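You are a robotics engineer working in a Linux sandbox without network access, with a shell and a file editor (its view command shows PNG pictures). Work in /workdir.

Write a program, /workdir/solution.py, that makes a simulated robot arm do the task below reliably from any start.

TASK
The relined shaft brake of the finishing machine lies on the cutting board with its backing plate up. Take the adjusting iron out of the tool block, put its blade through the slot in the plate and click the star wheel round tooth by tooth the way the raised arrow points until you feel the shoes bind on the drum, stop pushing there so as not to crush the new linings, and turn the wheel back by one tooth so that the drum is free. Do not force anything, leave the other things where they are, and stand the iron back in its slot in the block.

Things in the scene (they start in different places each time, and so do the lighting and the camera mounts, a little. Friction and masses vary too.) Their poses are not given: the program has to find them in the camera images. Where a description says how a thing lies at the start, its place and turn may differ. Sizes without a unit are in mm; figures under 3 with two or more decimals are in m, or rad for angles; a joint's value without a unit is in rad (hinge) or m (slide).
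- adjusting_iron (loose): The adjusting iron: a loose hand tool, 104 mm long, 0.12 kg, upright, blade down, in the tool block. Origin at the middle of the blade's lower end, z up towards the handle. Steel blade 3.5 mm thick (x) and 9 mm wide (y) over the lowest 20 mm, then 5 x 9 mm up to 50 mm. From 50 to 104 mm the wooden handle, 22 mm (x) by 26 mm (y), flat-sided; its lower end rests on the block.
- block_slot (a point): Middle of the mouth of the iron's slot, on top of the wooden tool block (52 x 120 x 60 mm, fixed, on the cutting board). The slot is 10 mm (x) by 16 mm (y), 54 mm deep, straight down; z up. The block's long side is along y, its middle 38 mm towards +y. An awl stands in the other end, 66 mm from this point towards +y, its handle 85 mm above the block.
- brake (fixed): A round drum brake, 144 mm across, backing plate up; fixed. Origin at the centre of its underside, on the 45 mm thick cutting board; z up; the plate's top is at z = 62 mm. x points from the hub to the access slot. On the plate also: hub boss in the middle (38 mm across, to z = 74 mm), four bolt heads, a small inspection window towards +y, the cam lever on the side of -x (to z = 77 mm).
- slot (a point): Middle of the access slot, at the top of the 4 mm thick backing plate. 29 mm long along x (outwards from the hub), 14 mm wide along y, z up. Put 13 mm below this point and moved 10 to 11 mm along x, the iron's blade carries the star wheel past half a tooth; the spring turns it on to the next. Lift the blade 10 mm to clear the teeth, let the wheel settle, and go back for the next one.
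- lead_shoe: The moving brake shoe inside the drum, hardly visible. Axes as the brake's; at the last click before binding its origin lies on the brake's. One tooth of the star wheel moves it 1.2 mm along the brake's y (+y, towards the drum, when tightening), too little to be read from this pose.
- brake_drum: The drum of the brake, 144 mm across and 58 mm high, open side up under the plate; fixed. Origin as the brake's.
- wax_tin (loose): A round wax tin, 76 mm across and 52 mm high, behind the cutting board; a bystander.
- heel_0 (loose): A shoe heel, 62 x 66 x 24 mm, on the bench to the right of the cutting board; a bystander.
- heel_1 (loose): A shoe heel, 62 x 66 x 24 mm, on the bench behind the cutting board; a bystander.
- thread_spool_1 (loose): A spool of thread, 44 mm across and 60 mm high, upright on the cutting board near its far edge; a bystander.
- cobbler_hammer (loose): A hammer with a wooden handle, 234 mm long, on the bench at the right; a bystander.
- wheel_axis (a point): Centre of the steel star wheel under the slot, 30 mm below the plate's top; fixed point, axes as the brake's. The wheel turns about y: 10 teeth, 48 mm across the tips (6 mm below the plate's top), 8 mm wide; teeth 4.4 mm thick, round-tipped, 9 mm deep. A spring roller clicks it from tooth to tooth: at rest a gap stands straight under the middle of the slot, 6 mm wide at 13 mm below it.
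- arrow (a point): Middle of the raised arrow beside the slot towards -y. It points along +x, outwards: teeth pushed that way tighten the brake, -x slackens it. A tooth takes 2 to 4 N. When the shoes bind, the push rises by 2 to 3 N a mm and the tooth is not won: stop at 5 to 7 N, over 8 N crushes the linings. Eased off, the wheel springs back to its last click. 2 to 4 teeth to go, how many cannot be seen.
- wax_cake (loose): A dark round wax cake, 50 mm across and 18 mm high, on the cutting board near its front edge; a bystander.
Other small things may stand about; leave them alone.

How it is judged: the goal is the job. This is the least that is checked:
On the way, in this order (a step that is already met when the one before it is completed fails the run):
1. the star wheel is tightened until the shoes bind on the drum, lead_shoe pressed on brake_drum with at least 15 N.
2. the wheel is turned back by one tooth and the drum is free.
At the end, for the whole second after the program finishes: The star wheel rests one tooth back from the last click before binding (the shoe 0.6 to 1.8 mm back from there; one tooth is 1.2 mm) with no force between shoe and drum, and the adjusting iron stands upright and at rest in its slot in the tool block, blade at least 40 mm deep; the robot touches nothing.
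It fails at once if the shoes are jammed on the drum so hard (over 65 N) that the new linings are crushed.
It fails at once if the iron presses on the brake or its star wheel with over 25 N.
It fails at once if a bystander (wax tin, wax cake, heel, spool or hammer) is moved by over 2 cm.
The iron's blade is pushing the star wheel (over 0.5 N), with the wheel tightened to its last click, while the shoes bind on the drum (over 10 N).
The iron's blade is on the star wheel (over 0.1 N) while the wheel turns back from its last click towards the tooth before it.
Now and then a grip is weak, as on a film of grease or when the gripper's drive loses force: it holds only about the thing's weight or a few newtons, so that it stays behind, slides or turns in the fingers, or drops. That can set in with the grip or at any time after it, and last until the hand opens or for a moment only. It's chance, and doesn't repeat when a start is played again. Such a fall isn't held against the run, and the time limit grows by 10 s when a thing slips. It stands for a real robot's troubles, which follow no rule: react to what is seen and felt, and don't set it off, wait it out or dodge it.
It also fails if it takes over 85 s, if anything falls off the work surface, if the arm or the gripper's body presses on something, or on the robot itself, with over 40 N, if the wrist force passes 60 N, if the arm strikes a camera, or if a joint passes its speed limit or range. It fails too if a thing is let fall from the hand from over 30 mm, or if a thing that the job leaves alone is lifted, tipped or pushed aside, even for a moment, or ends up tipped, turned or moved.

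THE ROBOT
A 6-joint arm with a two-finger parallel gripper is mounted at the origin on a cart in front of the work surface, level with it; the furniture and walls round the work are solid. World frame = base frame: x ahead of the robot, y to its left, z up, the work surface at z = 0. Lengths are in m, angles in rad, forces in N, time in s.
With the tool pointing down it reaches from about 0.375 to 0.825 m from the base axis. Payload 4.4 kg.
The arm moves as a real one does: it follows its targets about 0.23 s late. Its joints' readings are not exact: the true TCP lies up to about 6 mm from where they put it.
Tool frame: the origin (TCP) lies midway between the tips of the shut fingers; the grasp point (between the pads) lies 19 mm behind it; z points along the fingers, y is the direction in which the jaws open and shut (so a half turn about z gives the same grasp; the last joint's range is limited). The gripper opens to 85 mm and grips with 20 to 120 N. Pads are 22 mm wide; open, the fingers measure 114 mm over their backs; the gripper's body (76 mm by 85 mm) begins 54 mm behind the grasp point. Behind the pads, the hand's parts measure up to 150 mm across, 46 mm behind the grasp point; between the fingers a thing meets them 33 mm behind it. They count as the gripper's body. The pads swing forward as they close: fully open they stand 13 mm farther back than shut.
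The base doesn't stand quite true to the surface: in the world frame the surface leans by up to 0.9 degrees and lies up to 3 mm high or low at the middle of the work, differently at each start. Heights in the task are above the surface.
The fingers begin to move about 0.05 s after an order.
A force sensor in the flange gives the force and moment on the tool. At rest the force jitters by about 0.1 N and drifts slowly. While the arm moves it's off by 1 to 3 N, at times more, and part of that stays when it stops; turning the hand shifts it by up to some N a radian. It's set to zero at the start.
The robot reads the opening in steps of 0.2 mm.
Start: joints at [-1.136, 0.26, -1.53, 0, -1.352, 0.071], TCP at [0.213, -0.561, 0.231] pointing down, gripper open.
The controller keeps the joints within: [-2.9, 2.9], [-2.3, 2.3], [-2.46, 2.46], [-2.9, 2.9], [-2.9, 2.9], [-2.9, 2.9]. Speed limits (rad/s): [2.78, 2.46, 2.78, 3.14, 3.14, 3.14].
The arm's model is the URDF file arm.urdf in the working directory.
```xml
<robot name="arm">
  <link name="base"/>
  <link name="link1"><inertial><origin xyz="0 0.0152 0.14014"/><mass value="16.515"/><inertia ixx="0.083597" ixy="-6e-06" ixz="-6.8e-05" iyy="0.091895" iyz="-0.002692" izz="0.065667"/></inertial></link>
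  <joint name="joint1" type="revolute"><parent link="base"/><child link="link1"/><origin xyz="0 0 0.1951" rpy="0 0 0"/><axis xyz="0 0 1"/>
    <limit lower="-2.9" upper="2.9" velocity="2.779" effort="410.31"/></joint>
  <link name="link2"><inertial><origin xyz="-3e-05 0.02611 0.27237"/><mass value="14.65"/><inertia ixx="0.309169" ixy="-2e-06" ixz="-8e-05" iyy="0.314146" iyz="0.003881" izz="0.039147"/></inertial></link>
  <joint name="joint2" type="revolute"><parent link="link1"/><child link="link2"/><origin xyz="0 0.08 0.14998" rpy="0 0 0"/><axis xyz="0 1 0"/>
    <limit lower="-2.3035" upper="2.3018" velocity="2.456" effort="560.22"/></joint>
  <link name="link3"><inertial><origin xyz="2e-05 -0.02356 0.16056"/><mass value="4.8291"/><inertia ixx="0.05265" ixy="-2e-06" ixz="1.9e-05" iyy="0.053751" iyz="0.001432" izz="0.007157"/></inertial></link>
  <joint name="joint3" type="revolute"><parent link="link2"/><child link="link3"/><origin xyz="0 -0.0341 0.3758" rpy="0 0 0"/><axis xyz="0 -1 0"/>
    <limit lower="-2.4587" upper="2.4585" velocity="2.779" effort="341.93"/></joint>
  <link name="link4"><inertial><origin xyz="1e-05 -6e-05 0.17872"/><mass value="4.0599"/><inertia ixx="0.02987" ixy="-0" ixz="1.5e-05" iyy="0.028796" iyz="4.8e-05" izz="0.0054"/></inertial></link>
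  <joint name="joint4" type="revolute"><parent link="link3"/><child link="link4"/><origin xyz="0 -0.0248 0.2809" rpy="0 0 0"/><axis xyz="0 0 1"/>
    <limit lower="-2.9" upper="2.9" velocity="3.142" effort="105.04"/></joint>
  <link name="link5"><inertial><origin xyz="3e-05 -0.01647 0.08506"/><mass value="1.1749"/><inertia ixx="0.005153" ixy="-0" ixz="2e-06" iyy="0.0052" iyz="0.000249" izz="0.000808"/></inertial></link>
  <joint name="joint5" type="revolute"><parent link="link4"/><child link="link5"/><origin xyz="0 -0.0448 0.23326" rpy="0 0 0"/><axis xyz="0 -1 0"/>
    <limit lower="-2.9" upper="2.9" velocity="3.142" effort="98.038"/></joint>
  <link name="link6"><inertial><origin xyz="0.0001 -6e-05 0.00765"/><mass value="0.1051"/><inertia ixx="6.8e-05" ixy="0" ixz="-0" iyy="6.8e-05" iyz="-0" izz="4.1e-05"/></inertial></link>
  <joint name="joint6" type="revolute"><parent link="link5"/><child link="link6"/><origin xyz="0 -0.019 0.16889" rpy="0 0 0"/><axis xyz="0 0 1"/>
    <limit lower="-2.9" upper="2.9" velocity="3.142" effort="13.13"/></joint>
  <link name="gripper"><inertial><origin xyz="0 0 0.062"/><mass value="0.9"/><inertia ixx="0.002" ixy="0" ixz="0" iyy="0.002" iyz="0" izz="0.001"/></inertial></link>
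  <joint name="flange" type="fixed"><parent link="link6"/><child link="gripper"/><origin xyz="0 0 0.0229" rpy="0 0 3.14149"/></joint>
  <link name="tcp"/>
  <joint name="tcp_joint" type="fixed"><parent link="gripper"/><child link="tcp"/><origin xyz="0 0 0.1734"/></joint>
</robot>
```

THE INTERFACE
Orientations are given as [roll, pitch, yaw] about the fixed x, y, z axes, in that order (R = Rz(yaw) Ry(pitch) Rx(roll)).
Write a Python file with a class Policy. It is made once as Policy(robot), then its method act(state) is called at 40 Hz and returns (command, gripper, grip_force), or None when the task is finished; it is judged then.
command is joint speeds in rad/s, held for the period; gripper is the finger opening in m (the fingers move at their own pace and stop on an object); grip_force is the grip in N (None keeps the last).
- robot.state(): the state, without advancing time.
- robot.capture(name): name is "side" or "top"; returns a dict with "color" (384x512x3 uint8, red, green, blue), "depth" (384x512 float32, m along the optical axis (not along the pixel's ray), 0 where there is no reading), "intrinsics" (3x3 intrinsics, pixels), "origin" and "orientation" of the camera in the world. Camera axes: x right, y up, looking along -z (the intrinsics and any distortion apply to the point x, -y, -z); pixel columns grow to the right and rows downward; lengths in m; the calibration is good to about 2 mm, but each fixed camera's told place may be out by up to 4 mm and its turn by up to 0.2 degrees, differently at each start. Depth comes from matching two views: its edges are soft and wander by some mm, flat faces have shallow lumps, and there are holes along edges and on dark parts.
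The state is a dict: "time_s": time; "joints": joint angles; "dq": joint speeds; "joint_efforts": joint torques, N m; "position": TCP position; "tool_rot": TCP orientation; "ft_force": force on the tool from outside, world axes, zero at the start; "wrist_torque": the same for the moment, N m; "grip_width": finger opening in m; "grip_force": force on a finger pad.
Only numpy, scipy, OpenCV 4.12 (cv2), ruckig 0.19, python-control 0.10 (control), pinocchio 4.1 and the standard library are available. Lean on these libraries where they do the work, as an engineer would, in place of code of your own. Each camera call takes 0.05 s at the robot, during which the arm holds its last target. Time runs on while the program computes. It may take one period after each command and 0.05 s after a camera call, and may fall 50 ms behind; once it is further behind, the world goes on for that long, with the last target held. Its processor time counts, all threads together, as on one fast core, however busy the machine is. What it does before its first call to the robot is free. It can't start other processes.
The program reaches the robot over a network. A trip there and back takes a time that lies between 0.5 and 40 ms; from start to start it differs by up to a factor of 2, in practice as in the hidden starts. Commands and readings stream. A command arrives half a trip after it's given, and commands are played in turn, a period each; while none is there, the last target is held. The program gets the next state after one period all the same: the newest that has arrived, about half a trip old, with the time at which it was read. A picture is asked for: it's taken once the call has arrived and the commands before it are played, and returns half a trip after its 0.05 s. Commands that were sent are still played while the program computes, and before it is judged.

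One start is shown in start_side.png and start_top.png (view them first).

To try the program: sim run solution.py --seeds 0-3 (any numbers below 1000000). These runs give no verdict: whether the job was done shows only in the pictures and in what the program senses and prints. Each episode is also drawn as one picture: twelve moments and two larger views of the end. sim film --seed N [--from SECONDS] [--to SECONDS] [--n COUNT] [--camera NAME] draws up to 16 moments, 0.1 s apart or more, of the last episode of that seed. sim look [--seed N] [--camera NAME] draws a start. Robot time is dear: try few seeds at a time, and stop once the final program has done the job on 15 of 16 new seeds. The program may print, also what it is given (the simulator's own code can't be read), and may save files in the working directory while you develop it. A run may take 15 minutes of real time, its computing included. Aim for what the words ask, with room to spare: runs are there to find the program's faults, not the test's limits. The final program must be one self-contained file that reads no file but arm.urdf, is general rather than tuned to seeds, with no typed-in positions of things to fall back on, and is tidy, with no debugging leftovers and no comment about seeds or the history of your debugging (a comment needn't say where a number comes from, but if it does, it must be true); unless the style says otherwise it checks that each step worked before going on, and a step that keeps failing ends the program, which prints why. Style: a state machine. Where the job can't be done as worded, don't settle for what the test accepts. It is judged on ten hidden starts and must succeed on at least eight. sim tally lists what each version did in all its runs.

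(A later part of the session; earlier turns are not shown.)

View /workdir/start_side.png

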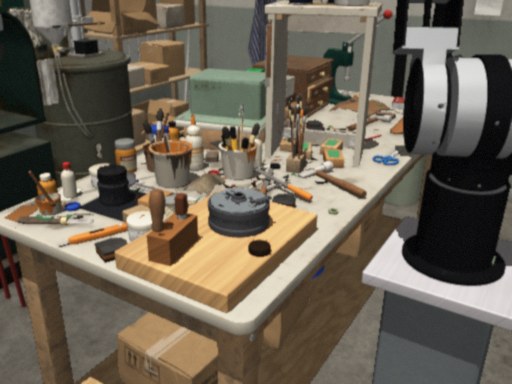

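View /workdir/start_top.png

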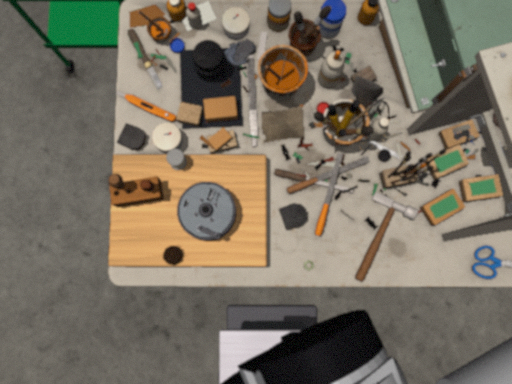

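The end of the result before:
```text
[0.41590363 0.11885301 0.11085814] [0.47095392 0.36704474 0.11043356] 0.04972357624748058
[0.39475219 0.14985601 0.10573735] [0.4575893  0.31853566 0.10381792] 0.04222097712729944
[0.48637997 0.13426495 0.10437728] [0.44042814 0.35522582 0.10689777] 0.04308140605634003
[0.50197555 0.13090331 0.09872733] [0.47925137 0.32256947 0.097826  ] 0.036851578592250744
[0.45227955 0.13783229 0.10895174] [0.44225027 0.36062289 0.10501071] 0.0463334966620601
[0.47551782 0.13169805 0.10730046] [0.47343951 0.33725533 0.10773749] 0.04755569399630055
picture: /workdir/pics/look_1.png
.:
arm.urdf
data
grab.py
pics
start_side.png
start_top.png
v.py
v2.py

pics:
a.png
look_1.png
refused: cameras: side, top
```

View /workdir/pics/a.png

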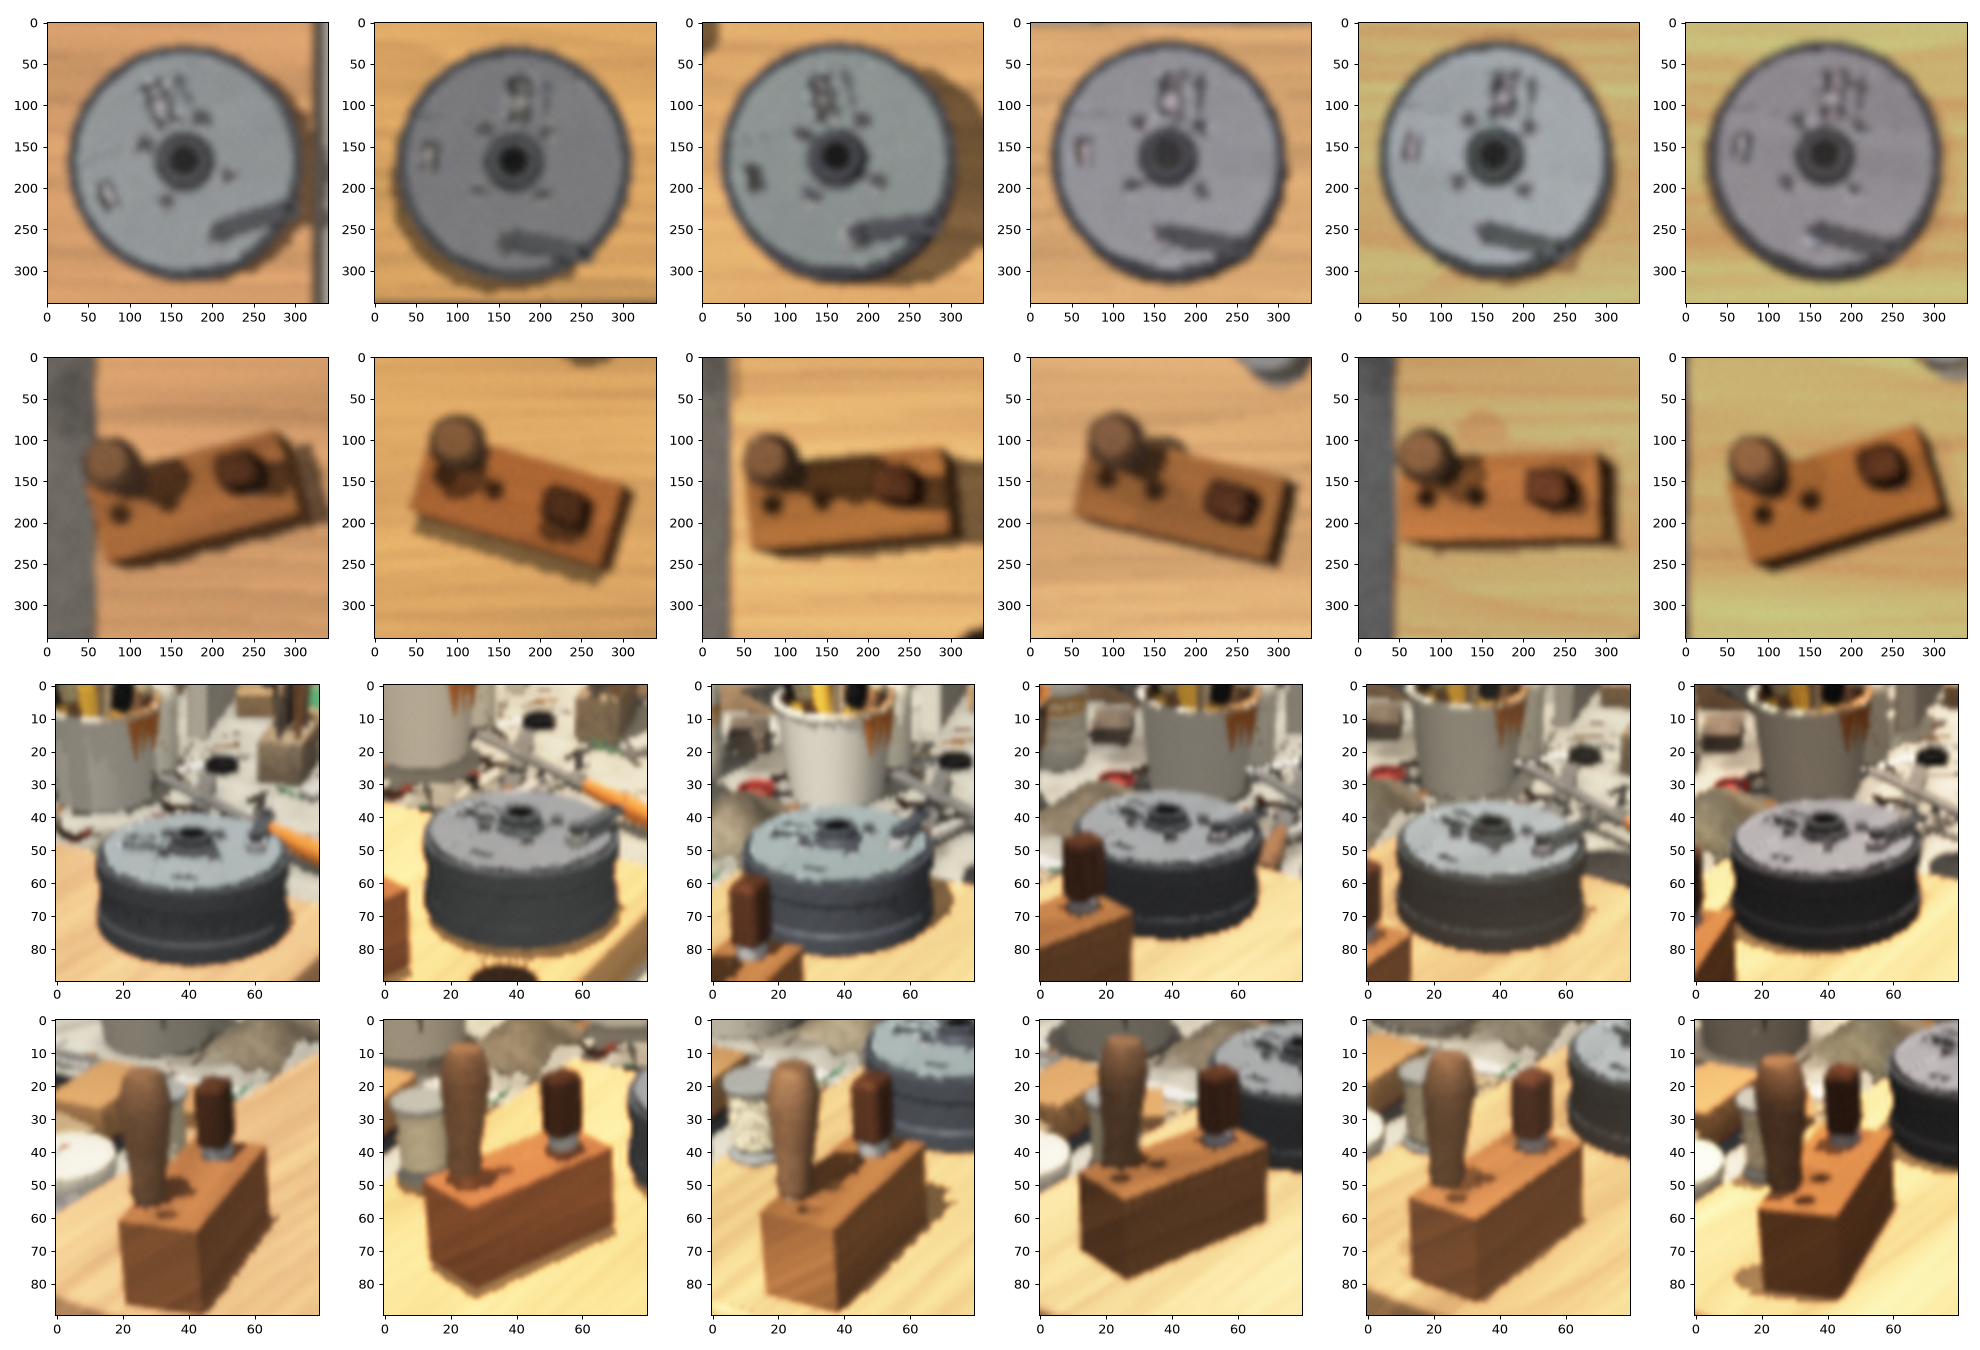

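```bash
cd /workdir; mkdir -p src; cat > src/0head.py <<'E'
"""Adjust the drum brake with the adjusting iron, and put the iron back.

The top camera gives the poses of the tool block and the brake. What the camera and the
arm leave uncertain is then felt out with the blade. The job runs as a state machine.
"""
from collections import Counter, deque, namedtuple
from enum import Enum, auto

import cv2
import numpy as np
import pinocchio as pin
from ruckig import InputParameter, Ruckig, Trajectory
from scipy import ndimage, optimize
from scipy.spatial.transform import Rotation

cv2.setNumThreads(1)

MM = 1e-3
DT = 1 / 40
X, Y, Z = np.eye(3)

# Sizes of the things.
BOARD_HEIGHT = 45 * MM
BLOCK_SIZE = np.array([52, 120, 60]) * MM
BLOCK_MIDDLE_TO_SLOT = -38 * MM * Y
BRAKE_RADIUS = 72 * MM
PLATE_HEIGHT = 62 * MM
HUB_TO_SLOT = 38 * MM * X

E
cat > src/1vision.py <<'E'

# ---------------------------------------------------------------------------- vision

class Frame:
    """An upright frame: an origin and a turn about the vertical."""

    def __init__(self, origin, yaw):
        self.origin = np.array(origin, float)
        self.yaw = yaw
        self.axes = pin.rpy.rpyToMatrix(0.0, 0.0, yaw)

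    def world(self, local):
        return self.origin + np.asarray(local) @ self.axes.T

    def local(self, world):
        return (world - self.origin) @ self.axes


class View:
    """The average of several pictures from one fixed camera."""

    def __init__(self, shots):
        self.k = shots[0]["intrinsics"]
        self.origin = np.asarray(shots[0]["origin"])
        self.axes = Rotation.from_euler("xyz", shots[0]["orientation"]).as_matrix() * [1, -1, -1]
        self.color = np.mean([s["color"] for s in shots], axis=0, dtype=np.float32)
        depths = np.array([s["depth"] for s in shots])
        count = (depths > 0).sum(axis=0)
        depth = np.where(count > 0, depths.sum(axis=0) / np.maximum(count, 1), np.nan)
        rows, cols = np.indices(depth.shape)
        rays = np.stack([cols, rows, np.ones_like(rows)], axis=-1) @ np.linalg.inv(self.k).T
        self.points = (rays * depth[..., None]) @ self.axes.T + self.origin

    def sample(self, image, points):
        """Values of an image where the given world points appear in it."""
        pixel = (points - self.origin) @ self.axes @ self.k.T
        where = [pixel[..., 1] / pixel[..., 2], pixel[..., 0] / pixel[..., 2]]
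        return ndimage.map_coordinates(image, where, order=1, mode="nearest")


Blob = namedtuple("Blob", "mask middle width length heading")


def blobs(view, mask, least_pixels):
    """The connected patches of a mask, each with its outline rectangle seen from above."""
    labels, _ = ndimage.label(mask)
    for label in np.flatnonzero(np.bincount(labels.ravel())[1:] >= least_pixels) + 1:
        patch = labels == label
        middle, (a, b), angle = cv2.minAreaRect(view.points[patch][:, :2].astype(np.float32))
        heading = np.radians(angle if a > b else angle + 90)
        yield Blob(patch, np.array(middle), min(a, b), max(a, b), heading)


def surroundings(mask):
    """A band of pixels around a patch, clear of its soft edge."""
    distance = cv2.distanceTransform((~mask).astype(np.uint8), cv2.DIST_L2, 3)
    return (distance > 4) & (distance < 14)


def best_fit(score, start, steps):
    """The parameters near `start` with the highest score, and that score."""
    simplex = np.vstack([start, start + np.diag(steps)])
    fit = optimize.minimize(lambda p: -score(p), start, method="Nelder-Mead",
                            options={"initial_simplex": simplex, "xatol": 1e-4, "fatol": 1e-2})
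    return fit.x, -fit.fun


def circle(count):
    angle = np.linspace(0, 2 * np.pi, count, endpoint=False)
    return np.stack([np.cos(angle), np.sin(angle), 0 * angle], axis=-1)


def fit_plate(view, blob, board_z):
    """Middle of the backing plate, from the edge between its light top and dark rim."""
    grey = view.color.mean(axis=2)
    spokes = circle(90)

    def edge(p):
        middle = np.array([p[0], p[1], board_z + PLATE_HEIGHT])
        inner, outer = (view.sample(grey, middle + (p[2] + d) * spokes) for d in (-2 * MM, 2 * MM))
        return np.mean(inner - outer)

    shifts = np.arange(-9, 10, 3) * MM
    start = max((np.r_[blob.middle + [a, b], BRAKE_RADIUS - 4 * MM] for a in shifts for b in shifts), key=edge)
    p, contrast = best_fit(edge, start, [MM, MM, MM])
    return np.array([p[0], p[1], board_z + PLATE_HEIGHT]), p[2], contrast


def fit_block(view, blob, board_z, board_color):
    """Frame of the block's slot, from the outline of the block's top face."""
    # The block is redder than the board, be the board lit or in shadow.
    redness = view.color[..., 0] - view.color[..., 1] * board_color[0] / board_color[1]
    top_z = board_z + BLOCK_SIZE[2]
    half_x, half_y = BLOCK_SIZE[:2] / 2
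    outline = [(s * half_x * X + t * half_y * Y, s * X) for s in (-1, 1) for t in np.linspace(-.93, .93, 40)]
    outline += [(s * half_y * Y + t * half_x * X, s * Y) for s in (-1, 1) for t in np.linspace(-.85, .85, 20)]
    points, normals = np.array(outline).transpose(1, 0, 2)
    both_sides = np.array([points - 2 * MM * normals, points + 2 * MM * normals])

    def edge(p):
        inner, outer = view.sample(redness, Frame([p[0], p[1], top_z], p[2]).world(both_sides))
        return np.mean(inner - outer)

    # The awl, the tallest thing in the block, marks the end towards +y.
    cloud = view.points[blob.mask]
    awl = cloud[np.argsort(cloud[:, 2])[-20:]].mean(axis=0)
    yaw = blob.heading - np.pi / 2
    if Frame([*blob.middle, top_z], yaw).local(awl)[1] < 0:
        yaw += np.pi
    shifts = np.arange(-9, 10, 3) * MM
    start = max((np.r_[blob.middle + [a, b], yaw + c] for a in shifts for b in shifts
                 for c in np.radians([-8, -4, 0, 4, 8])), key=edge)
    p, contrast = best_fit(edge, start, [MM, MM, 0.02])
    return Frame(Frame([p[0], p[1], top_z], p[2]).world(BLOCK_MIDDLE_TO_SLOT), p[2]), contrast
E
cat > v3.py <<'E'
exec(open('src/0head.py').read()+open('src/1vision.py').read())
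import pickle,time
import matplotlib; matplotlib.use('Agg'); import matplotlib.pyplot as plt
def ortho(v,F,h=.08,res=.0005):
    g=np.arange(-h,h+1e-6,res);A,B=np.meshgrid(g,g)
    P=F.world(np.stack([A,B,0*A],-1))
    return np.stack([v.sample(v.color[...,i],P) for i in range(3)],-1)/255
fig,ax=plt.subplots(3,6,figsize=(22,12));ims=[];ex=dict(origin='lower',extent=[-80,80,-80,80])
for s in range(6):
    A=pickle.load(open(f'data/s{s}.pkl','rb'));v=View(A['top']);z=v.points[...,2]
    B=list(blobs(v,(z>.08)&(z<.22),400))
    for b in B: print('   ',b.middle.round(3),round(b.width,3),round(b.length,3),b.mask.sum(),np.median(z[b.mask]).round(3),np.mean(abs(z[surroundings(b.mask)]-.045)<.015).round(2))
    B=[b for b in B if np.mean(abs(z[surroundings(b.mask)]-.045)<.015)>.5]
    br=min(B,key=lambda b:abs(b.width-.144)+abs(b.length-.144));bl=min(B,key=lambda b:abs(b.width-.052)+abs(b.length-.12))
    m=(surroundings(br.mask|bl.mask))&(abs(z-.045)<.02);bz=np.median(z[m])
    c,r,k=fit_plate(v,br,bz);F,k2=fit_block(v,bl,bz,np.median(v.color[m],0))
    g=np.arange(-80,80.1,.5);R=np.hypot(*np.meshgrid(g,g));M=(R>21)&(R<62)
    if s==0: yaw=np.radians(24);ref=ortho(v,Frame(c,yaw)).mean(2)
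    else: yaw=max(np.radians(np.arange(-30,30,.5)),key=lambda a:np.corrcoef(ortho(v,Frame(c,a)).mean(2)[M],ref[M])[0,1])
    print(s,c,r,k,np.degrees(yaw),F.origin,np.degrees(F.yaw),k2)
    ims.append(ortho(v,Frame(c,yaw)));ax[0,s].imshow(ims[-1],**ex)
    ax[1,s].imshow(ortho(v,Frame(F.world([0,.038,0]),F.yaw)),**ex);ax[1,s].plot([-26,26,26,-26,-26],[-60,-60,60,60,-60],'c',lw=.7)
    ax[2,s].imshow(ortho(v,Frame(F.world([0,0,.052]),F.yaw),.04,.00025)**.6,origin='lower',extent=[-40,40,-40,40]);ax[2,s].plot([-11,11,11,-11,-11],[-13,-13,13,13,-13],'c',lw=.7)
plt.tight_layout();plt.savefig('pics/a.png',dpi=90)
fig,ax=plt.subplots(1,2,figsize=(20,10));ax[0].imshow(np.mean(ims,0),**ex);ax[0].set_xticks(range(-80,81,10));ax[0].set_yticks(range(-80,81,10));ax[0].grid(alpha=.25)
P=np.vstack([v.points.reshape(-1,3),View(A['side']).points.reshape(-1,3)]);P=P[(P[:,2]>.02)&(abs(P[:,1])<1)&(abs(P[:,0])<1)];P=P[np.argsort(P[:,2])]
plt.colorbar(ax[1].scatter(P[:,0],P[:,1],c=P[:,2],s=2,cmap='turbo',vmax=.6));ax[1].axis('equal');ax[1].grid()
plt.tight_layout();plt.savefig('pics/b.png',dpi=90)
E
python3 v3.py
```

View /workdir/pics/a.png

View /workdir/pics/b.png

```text
    [ 0.85  -0.383] 0.195 0.403 7319 0.103 0.09
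    [ 0.952 -0.109] 0.076 0.149 892 0.113 0.25
    [0.855 0.19 ] 0.073 0.076 639 0.099 0.16
    [ 0.813 -0.002] 0.125 0.127 881 0.095 0.27
    [ 0.824 -0.136] 0.053 0.066 440 0.115 0.06
    [ 0.683 -0.176] 0.103 0.191 1045 0.101 0.18
    [ 0.569 -0.349] 0.052 0.137 462 0.124 0.21
    [0.479 0.366] 0.084 0.125 1269 0.11 0.71
    [0.418 0.119] 0.139 0.142 2698 0.111 0.8
0 [0.4162962  0.12004579 0.11195746] 0.06485019581652632 37.204105377197266 24.000000000000004 [0.48065595 0.32862047 0.10995746] 14.378426730334404 10.43373966217041
    [ 0.942 -0.114] 0.06 0.121 566 0.109 0.31
    [ 0.808 -0.352] 0.178 0.386 6333 0.097 0.06
    [0.848 0.198] 0.07 0.07 590 0.088 0.07
    [0.809 0.005] 0.119 0.131 688 0.091 0.3
    [ 0.684 -0.205] 0.078 0.104 536 0.097 0.28
    [0.466 0.318] 0.069 0.128 1117 0.103 1.0
    [0.397 0.148] 0.14 0.142 2653 0.106 0.85
1 [0.39469229 0.15050293 0.10459566] 0.06450044330729937 24.601194381713867 -4.5 [0.44680765 0.28136679 0.10259566] -16.288626765274934 16.101301193237305
    [ 0.953 -0.106] 0.088 0.148 865 0.108 0.31
    [ 0.855 -0.372] 0.184 0.387 6411 0.099 0.06
    [0.858 0.19 ] 0.074 0.076 644 0.094 0.08
    [ 0.816 -0.003] 0.127 0.128 777 0.092 0.31
    [ 0.824 -0.131] 0.047 0.061 412 0.114 0.03
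    [ 0.682 -0.171] 0.097 0.191 877 0.101 0.2
    [0.491 0.138] 0.141 0.146 2512 0.104 0.9
    [0.45  0.353] 0.072 0.127 1090 0.107 0.75
2 [0.48803333 0.13690999 0.10646341] 0.0650474817058513 34.342559814453125 13.5 [0.44263754 0.31588893 0.10446341] 5.8779508984922755 11.622171401977539
    [0.986 0.001] 0.058 0.061 420 0.096 0.19
    [ 0.953 -0.106] 0.082 0.145 903 0.115 0.28
    [ 0.829 -0.351] 0.175 0.429 6672 0.102 0.06
    [0.851 0.187] 0.072 0.076 625 0.092 0.08
    [ 0.814 -0.005] 0.122 0.135 697 0.093 0.29
    [ 0.827 -0.136] 0.05 0.073 413 0.113 0.07
    [ 0.682 -0.218] 0.099 0.103 616 0.097 0.25
    [0.503 0.134] 0.139 0.14 2392 0.098 0.78
    [0.485 0.317] 0.062 0.119 968 0.097 0.99
3 [0.5039682  0.13215778 0.10064351] 0.06520620722142248 36.44645309448242 -3.0000000000000004 [0.47123809 0.2800862  0.09864351] -13.207165773261073 11.860299110412598
    [ 0.848 -0.374] 0.187 0.382 7107 0.103 0.1
    [ 0.942 -0.12 ] 0.065 0.133 724 0.11 0.24
    [0.846 0.193] 0.071 0.074 633 0.093 0.08
    [ 0.808 -0.002] 0.118 0.131 798 0.093 0.27
    [ 0.677 -0.173] 0.097 0.195 944 0.103 0.19
    [0.453 0.136] 0.142 0.145 2662 0.109 0.95
    [0.449 0.361] 0.071 0.133 1194 0.105 0.74
4 [0.45588152 0.13951739 0.10815291] 0.06489602091630181 44.76226043701172 -7.0 [0.44310793 0.32236828 0.10615291] 1.3473227283909328 18.138092041015625
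    [ 0.83  -0.352] 0.17 0.409 6558 0.1 0.07
    [ 0.944 -0.122] 0.058 0.132 627 0.112 0.26
    [0.849 0.191] 0.076 0.077 679 0.097 0.08
    [ 0.808 -0.006] 0.123 0.131 764 0.094 0.3
    [ 0.679 -0.173] 0.096 0.186 910 0.102 0.21
    [0.482 0.13 ] 0.141 0.144 2474 0.107 0.93
    [0.488 0.339] 0.083 0.125 1185 0.107 0.86
5 [0.47803447 0.13218945 0.10985376] 0.06455404680169712 34.581504821777344 -6.000000000000001 [0.48686858 0.29603831 0.10785376] 17.478690394417452 17.997167587280273
```

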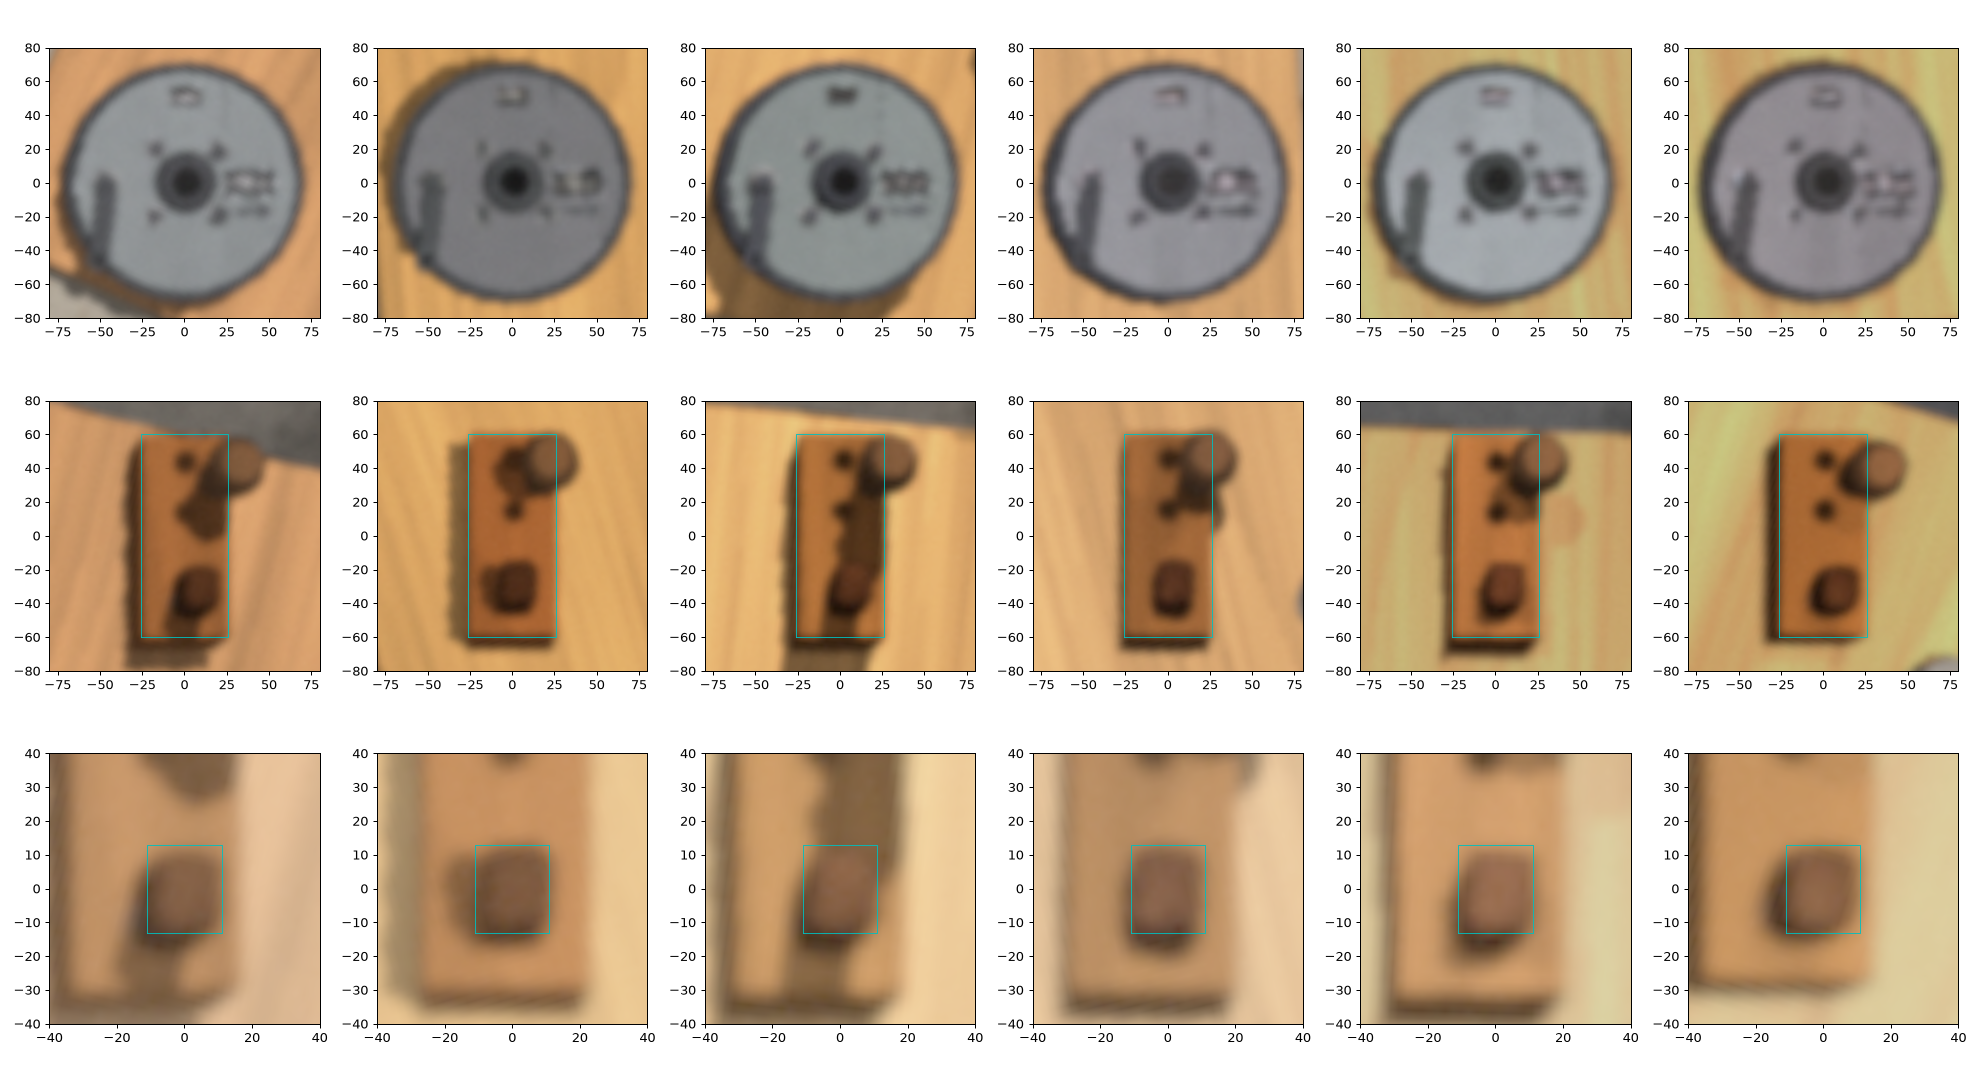

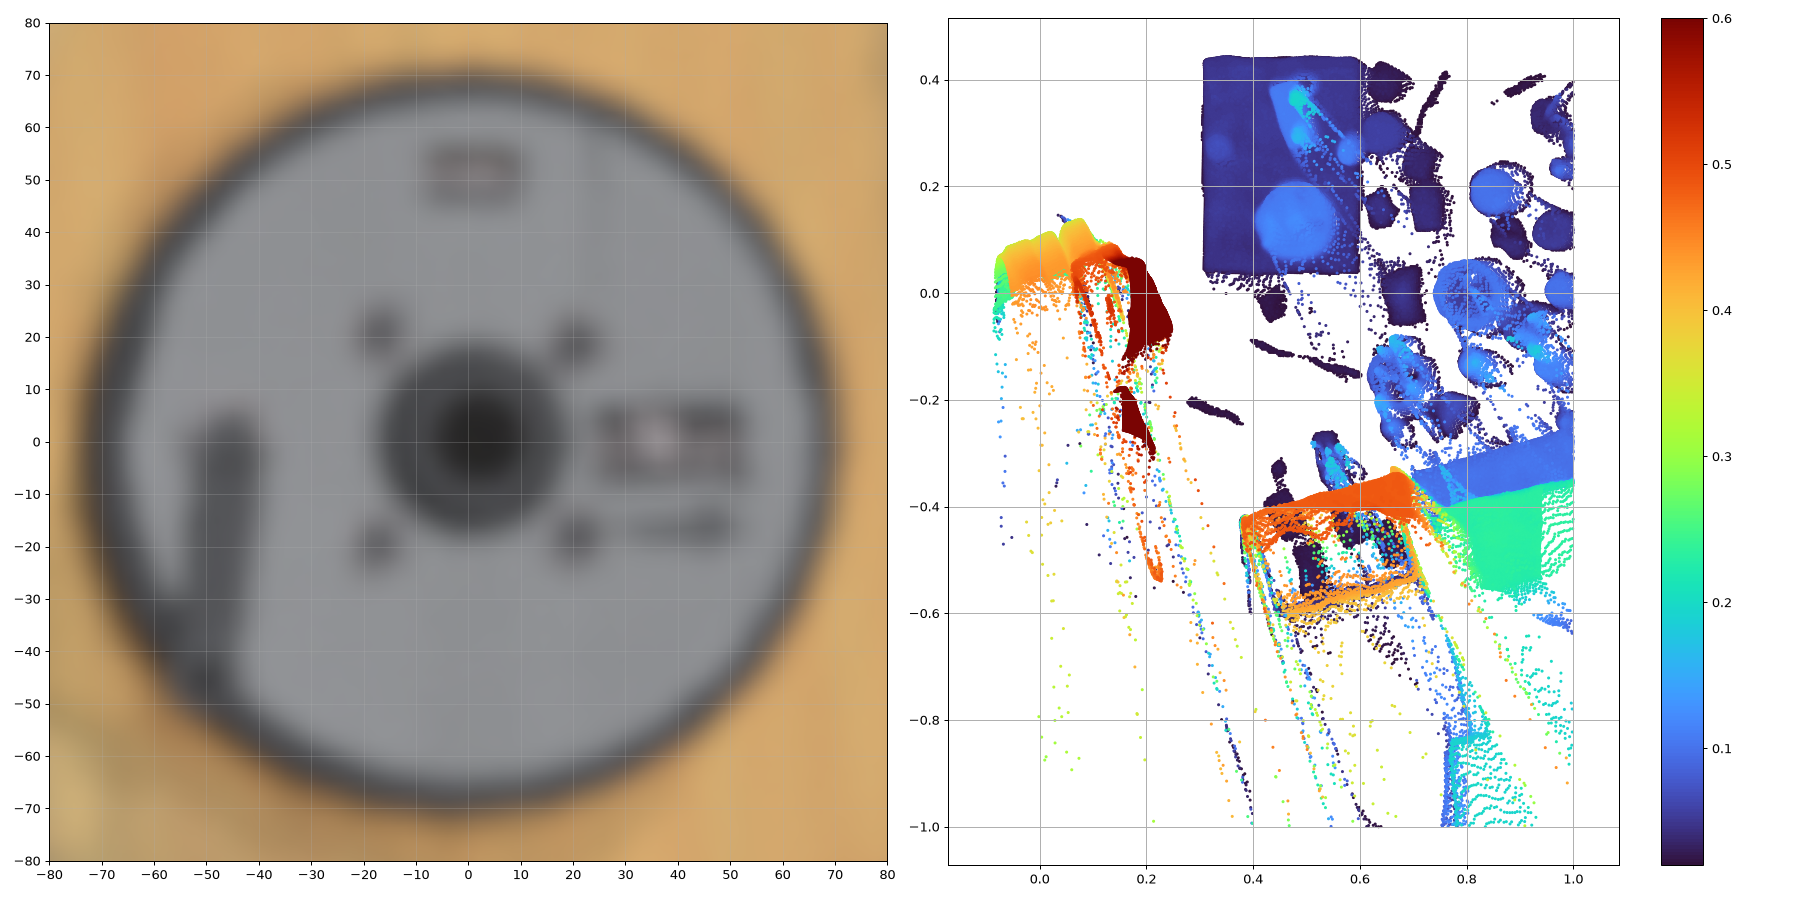

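```bash
cd /workdir; cat >> src/1vision.py <<'E'


def fit_plate_yaw(view, middle):
    """Turn of the brake, from the dark marks on its plate, and how dark they are."""
    strokes = [((-47.5, 0, 14), (-51, -36, 14), 16),  # cam lever
               ((25, 6, 0), (51, 6, 0), 6), ((25, -6, 0), (51, -6, 0), 6),  # sides of the slot
               ((29, -16, 1), (48, -16, 1), 5),  # arrow
               ((-7.5, 47, 0), (-7.5, 55, 0), 3), ((7.5, 47, 0), (7.5, 55, 0), 3)]  # ends of the window
    lever, *others = (np.linspace(*stroke) for stroke in strokes)
    bolts = [(a, b, 3) for a in (-19, 19) for b in (-19, 19)]
    marks = np.vstack([lever - 3.5 * X, lever + 3.5 * X, bolts, *others]) * MM
    grey = view.color.mean(axis=2)
    yaws = np.radians(np.arange(-180, 180, 0.5))
    shade = view.sample(grey, np.array([Frame(middle, yaw).world(marks) for yaw in yaws])).mean(axis=1)
    shade = ndimage.gaussian_filter1d(shade, 2, mode="wrap")
    return yaws[np.argmin(shade)], 1 - shade.min() / np.median(shade)


def find_slots(view):
    """Frames of the block's slot and the brake's slot, or None if either is not clearly seen."""
    z = view.points[..., 2]
    board = np.abs(z - BOARD_HEIGHT) < 18 * MM
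    raised = (z > BOARD_HEIGHT + 35 * MM) & (z < BOARD_HEIGHT + 175 * MM)
    on_board = [b for b in blobs(view, raised, 500) if board[surroundings(b.mask)].mean() > 0.45]
    if len(on_board) < 2:
        return None
    brake, block = (min(on_board, key=lambda b: abs(b.width - width) + abs(b.length - length))
                    for width, length in ([2 * BRAKE_RADIUS] * 2, BLOCK_SIZE[:2]))
    near = surroundings(brake.mask | block.mask) & board
    board_z = np.median(z[near])
    middle, rim_contrast = fit_plate(view, brake, board_z)
    yaw, mark_contrast = fit_plate_yaw(view, middle)
    block_slot, block_contrast = fit_block(view, block, board_z, np.median(view.color[near], axis=0))
    if brake is block or rim_contrast < 8 or mark_contrast < 0.1 or block_contrast < 3:
        return None
    return block_slot, Frame(Frame(middle, yaw).world(HUB_TO_SLOT), yaw)
E
sed -i 's/board_z + PLATE_HEIGHT\]), p\[2\], contrast/board_z + PLATE_HEIGHT]), contrast/; s/BRAKE_RADIUS - 4 \* MM/PLATE_RADIUS/' src/1vision.py
sed -i 's/^PLATE_HEIGHT/PLATE_RADIUS = 65 * MM\nPLATE_HEIGHT/' src/0head.py
cat > v4.py <<'E'
exec(open('src/0head.py').read()+open('src/1vision.py').read())
import pickle,time
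for s in range(6):
    A=pickle.load(open(f'data/s{s}.pkl','rb'))
    for sh in (A['top'][:3],A['top'][3:]):
        t=time.time();a,b=find_slots(View(sh));print(s,a.origin.round(4),np.degrees(a.yaw).round(1),b.origin.round(4),np.degrees(b.yaw).round(1),round(time.time()-t,2))
E
python3 v4.py
cat > exp_arm.py <<'E'

class Arm:
    def __init__(self):
        self.model = pin.buildModelFromUrdf("arm.urdf")
        self.data = self.model.createData()
        self.tcp = self.model.getFrameId("tcp")
    def start(self,q):
        self.q=np.array(q); M=self.fk(self.q); self.pos=M.translation.copy(); self.rot=M.rotation.copy()
    def fk(self,q):
        pin.framesForwardKinematics(self.model,self.data,q); return self.data.oMf[self.tcp]
    def ik(self,pos,rot,q,n=3):
        q=q.copy()
        for _ in range(n):
            M=self.fk(q); e=np.r_[pos-M.translation,pin.log3(rot@M.rotation.T)]
            J=pin.computeFrameJacobian(self.model,self.data,q,self.tcp,pin.LOCAL_WORLD_ALIGNED)
            q+=np.linalg.solve(J.T@J+1e-6*np.eye(6),J.T@e)
        return q
    def command(self):
        v=(self.ik(self.pos,self.rot,self.q)-self.q)/DT
        v/=max(1,np.max(abs(v)/self.model.velocityLimit)/.7)
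        self.q=self.q+v*DT; return v
def down(yaw): return pin.rpy.rpyToMatrix(np.pi,0.,yaw)
def profile(v,a):
    i=InputParameter(1);i.current_position=[0];i.target_position=[1];i.max_velocity=[v];i.max_acceleration=[a];i.max_jerk=[a*10]
    T=Trajectory(1);Ruckig(1).calculate(i,T)
    return [T.at_time(min(t,T.duration))[0][0] for t in np.arange(DT,T.duration+DT,DT)]
import pickle
class Base:
    def __init__(s,robot):
        s.robot=robot;s.arm=Arm();s.g=None;s.w=.06;s.f=20;s.log=[];s.tag=''
    def act(s,st):
        s.st=st
        if s.g is None: s.arm.start(st['joints']);s.g=s.run()
        try: next(s.g)
        except StopIteration:
            pickle.dump(dict(log=s.log,block=(s.block.origin,s.block.yaw),slot=(s.slot.origin,s.slot.yaw)),open(f'data/log{s.key}.pkl','wb'));print('key',s.key);return None
        v=s.arm.command();s.log.append(dict(st,ref=s.arm.pos.copy(),q=s.arm.q.copy(),tag=s.tag,w=s.w))
        return v,s.w,s.f
    def wait(s,t):
        for _ in range(round(t/DT)): yield
    def move(s,p,R=None,v=.25,a=.8):
        p0,R0=s.arm.pos.copy(),s.arm.rot.copy();w=pin.log3(R@R0.T) if R is not None else np.zeros(3)
        L=max(np.linalg.norm(p-p0),.2*np.linalg.norm(w),1e-4)
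        for u in profile(v/L,a/L):
            s.arm.pos=p0+u*(p-p0);s.arm.rot=pin.exp3(u*w)@R0;yield
    def tare(s,t=.4):
        yield from s.wait(t)
        s.f0=np.mean([l['ft_force'] for l in s.log[-4:]],0)
    def F(s): return s.st['ft_force']-s.f0
    def touch(s,d,dist,v,lim):
        p0=s.arm.pos.copy()
        while (s.arm.pos-p0)@d<dist:
            if -s.F()@d>lim:
                return s.st['position'].copy()
            s.arm.pos=s.arm.pos+d*v*DT;yield
    def begin(s):
        sh=[s.robot.capture('top') for _ in range(3)];s.key=int(abs(sh[0]['origin'][0])*1e7)%100000
        s.block,s.slot=find_slots(View(sh));B=s.block
        s.tag='go'
        p=s.arm.pos.copy();p[:2]*=.42/np.hypot(*p[:2]);p[2]=.27
        yield from s.move(p,v=.4,a=1.2)
        g=B.world([0,0,.13]);a0,a1=np.arctan2(p[1],p[0]),np.arctan2(g[1],g[0]);y0=s.st['tool_rot'][2];y1=B.yaw+np.pi/2
        for u in profile(.65,1.2):
            r=.42+(np.hypot(*g[:2])-.42)*u**3;a=a0+u*(a1-a0)
            s.arm.pos=np.array([r*np.cos(a),r*np.sin(a),p[2]+(g[2]-p[2])*u**3]);s.arm.rot=down(y0+u*(y1-y0));yield
        g=B.origin.copy();g[2]=(g[2]+.105)/2+.015
        yield from s.move(g,v=.15,a=.5)
        yield from s.tare(.6)
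        s.tag='close';s.w=.046
        yield from s.wait(.3)
        n=0
        for _ in range(240):
            fx=s.F()@B.axes[:,0]
            if abs(fx)<1.5: s.w=max(s.w-.02*DT,.0)
            if abs(fx)>.4: s.arm.pos=s.arm.pos+B.axes[:,0]*np.clip(fx*.002,-.005,.005)*DT
            n+=s.st['grip_force']>10
            if n>8:break
        s.w=0;s.f=80
        yield from s.wait(.5)
        s.g0=s.arm.pos.copy();print('grasp',B.local(s.g0)/MM,s.st['grip_width'],s.st['grip_force'],s.F())
E
cat > exp1.py <<'E'
class Policy(Base):
    def run(s):
        yield from s.begin();B=s.block;S=s.slot
        s.tag='lift';c=s.g0+.008*Z
        yield from s.move(c,v=.03)
        yield from s.wait(.5)
        for ax in (0,1):
            hs=[]
            for sg in (1,-1):
                s.tag=f'b{ax}{sg}'
                h=yield from s.touch(sg*B.axes[:,ax],.009,.004,2.5)
                print(s.tag,h is not None and (h-s.g0)@B.axes/MM)
                if h is None: return
                hs.append(h)
                yield from s.move(s.arm.pos-sg*B.axes[:,ax]*.0035,v=.03)
                yield from s.tare(.5)
            c=c+B.axes[:,ax]*((np.mean(hs,0)-c)@B.axes[:,ax]);yield from s.move(c)
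        s.tag='out';yield from s.move(c+.075*Z,v=.1)
        o=c-.008*Z+.05*Z-B.origin+S.origin
        S.origin=o
        s.tag='carry';yield from s.move(S.world([0,.016,.03]),down(S.yaw+np.pi/2))
        yield from s.move(S.world([0,.016,.007]));yield from s.tare(.5)
        s.tag='z';h=yield from s.touch(-Z,.014,.004,2.)
        print('z',S.local(h)/MM);S.origin[2]=h[2]
        yield from s.move(S.world([0,.016,.004]));yield from s.move(S.world([0,0,.004]));yield from s.tare(.5)
        s.tag='in';h=yield from s.touch(-Z,.0075,.005,2.)
        yield from s.wait(.3);print('in',h,s.F())
        if h is not None:return
        c=s.arm.pos.copy()
        for ax,free in ((1,0),(0,.007)):
            hs=[]
            for sg in (1,-1):
                s.tag=f's{ax}{sg}'
                yield from s.move(c+sg*S.axes[:,ax]*free,v=.04);yield from s.tare(.5)
                h=yield from s.touch(sg*S.axes[:,ax],.012,.004,2.)
                print(s.tag,h is not None and S.local(h)/MM)
                if h is None: return
                hs.append(h)
            d=S.axes[:,ax]*((np.mean(hs,0)-c)@S.axes[:,ax]);c=c+d;S.origin+=d;yield from s.move(c)
        for i in range(6):
            yield from s.move(S.world([0,0,-.003]));yield from s.tare(.4)
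            s.tag='dn';h=yield from s.touch(-Z,.010,.01,3.)
            if h is not None: print('blocked');return
            yield from s.tare(.4)
            s.tag=f'push{i}';h=yield from s.touch(S.axes[:,0],.0105,.003,4.8)
            if h is not None: print('bind',i,S.local(h)/MM);break
            yield from s.wait(.3)
            s.tag='up';yield from s.move(S.world([.0105,0,-.003]))
        yield from s.move(S.world([0,0,-.013]),v=.02);yield from s.tare(.4)
        s.tag='pushback';yield from s.touch(-S.axes[:,0],.0105,.004,6);yield from s.wait(.4)
E
cat src/0head.py src/1vision.py exp_arm.py exp1.py > e1.py; sim run e1.py --seeds 0-1
```

```text
0 [0.4807 0.3287 0.1099] 14.4 [0.451  0.1355 0.1119] 24.0 0.07
0 [0.4806 0.3285 0.1102] 14.4 [0.4512 0.1352 0.1122] 23.5 0.05
1 [0.4469 0.2814 0.1027] -16.3 [0.4326 0.1475 0.1047] -4.5 0.05
1 [0.4468 0.2812 0.1026] -16.3 [0.4326 0.1475 0.1046] -4.5 0.04
2 [0.4426 0.3156 0.1045] 5.9 [0.5251 0.1451 0.1065] 12.5 0.05
2 [0.4426 0.3161 0.1043] 5.9 [0.5252 0.1452 0.1063] 12.5 0.04
3 [0.4713 0.2802 0.0988] -13.2 [0.5418 0.1298 0.1008] -3.5 0.05
3 [0.4712 0.2801 0.0985] -13.1 [0.5419 0.1298 0.1005] -3.5 0.04
4 [0.4431 0.3219 0.1063] 1.2 [0.4935 0.1349 0.1083] -7.0 0.05
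4 [0.4431 0.3233 0.1061] 1.4 [0.4936 0.1348 0.1081] -7.0 0.04
5 [0.4869 0.2959 0.108 ] 17.6 [0.5158 0.1278 0.11  ] -6.5 0.05
5 [0.4868 0.2961 0.1076] 17.4 [0.5159 0.1279 0.1096] -6.5 0.05
seed 0: stopped at 5.62 s: the force at the wrist passed 60 N (5.62 s)
  peaks (forces smoothed over 0.04 s; joint_speed as a share of its limit): {'wrist_N': 61.18, 'joint_speed': 0.44}
seed 1: ran (31.81 s)
  peaks (forces smoothed over 0.04 s; joint_speed as a share of its limit): {'wrist_N': 25.59, 'joint_speed': 0.44}
  printed:
    grasp [ 0.         0.        16.1679894] 0.02115 78.20303320884705 [ 1.29600662  2.0459568  15.15543084]
    b01 [4.11796031 0.98422154 9.23872877]
    b0-1 [4.26559364 0.39436884 8.9727472 ]
    b11 [4.84717773 2.47962503 7.76674121]
    b1-1 [4.96463216 2.6001012  7.72541043]
    z [ 0.3401484  16.23111397  0.54427227]
    in None [ 0.13529418 -0.09439492  0.80606208]
    s11 [-0.84120028  1.60606847 -4.47290709]
    s1-1 [-1.04261149  1.9119268  -4.57441175]
    s01 [ 7.87527482  0.37456554 -3.03559683]
    s0-1 False
    key 66242
seed 0 drawn, picture: /workdir/pics/film_8_0.png
seed 1 drawn, picture: /workdir/pics/film_8_1.png
2 run
```

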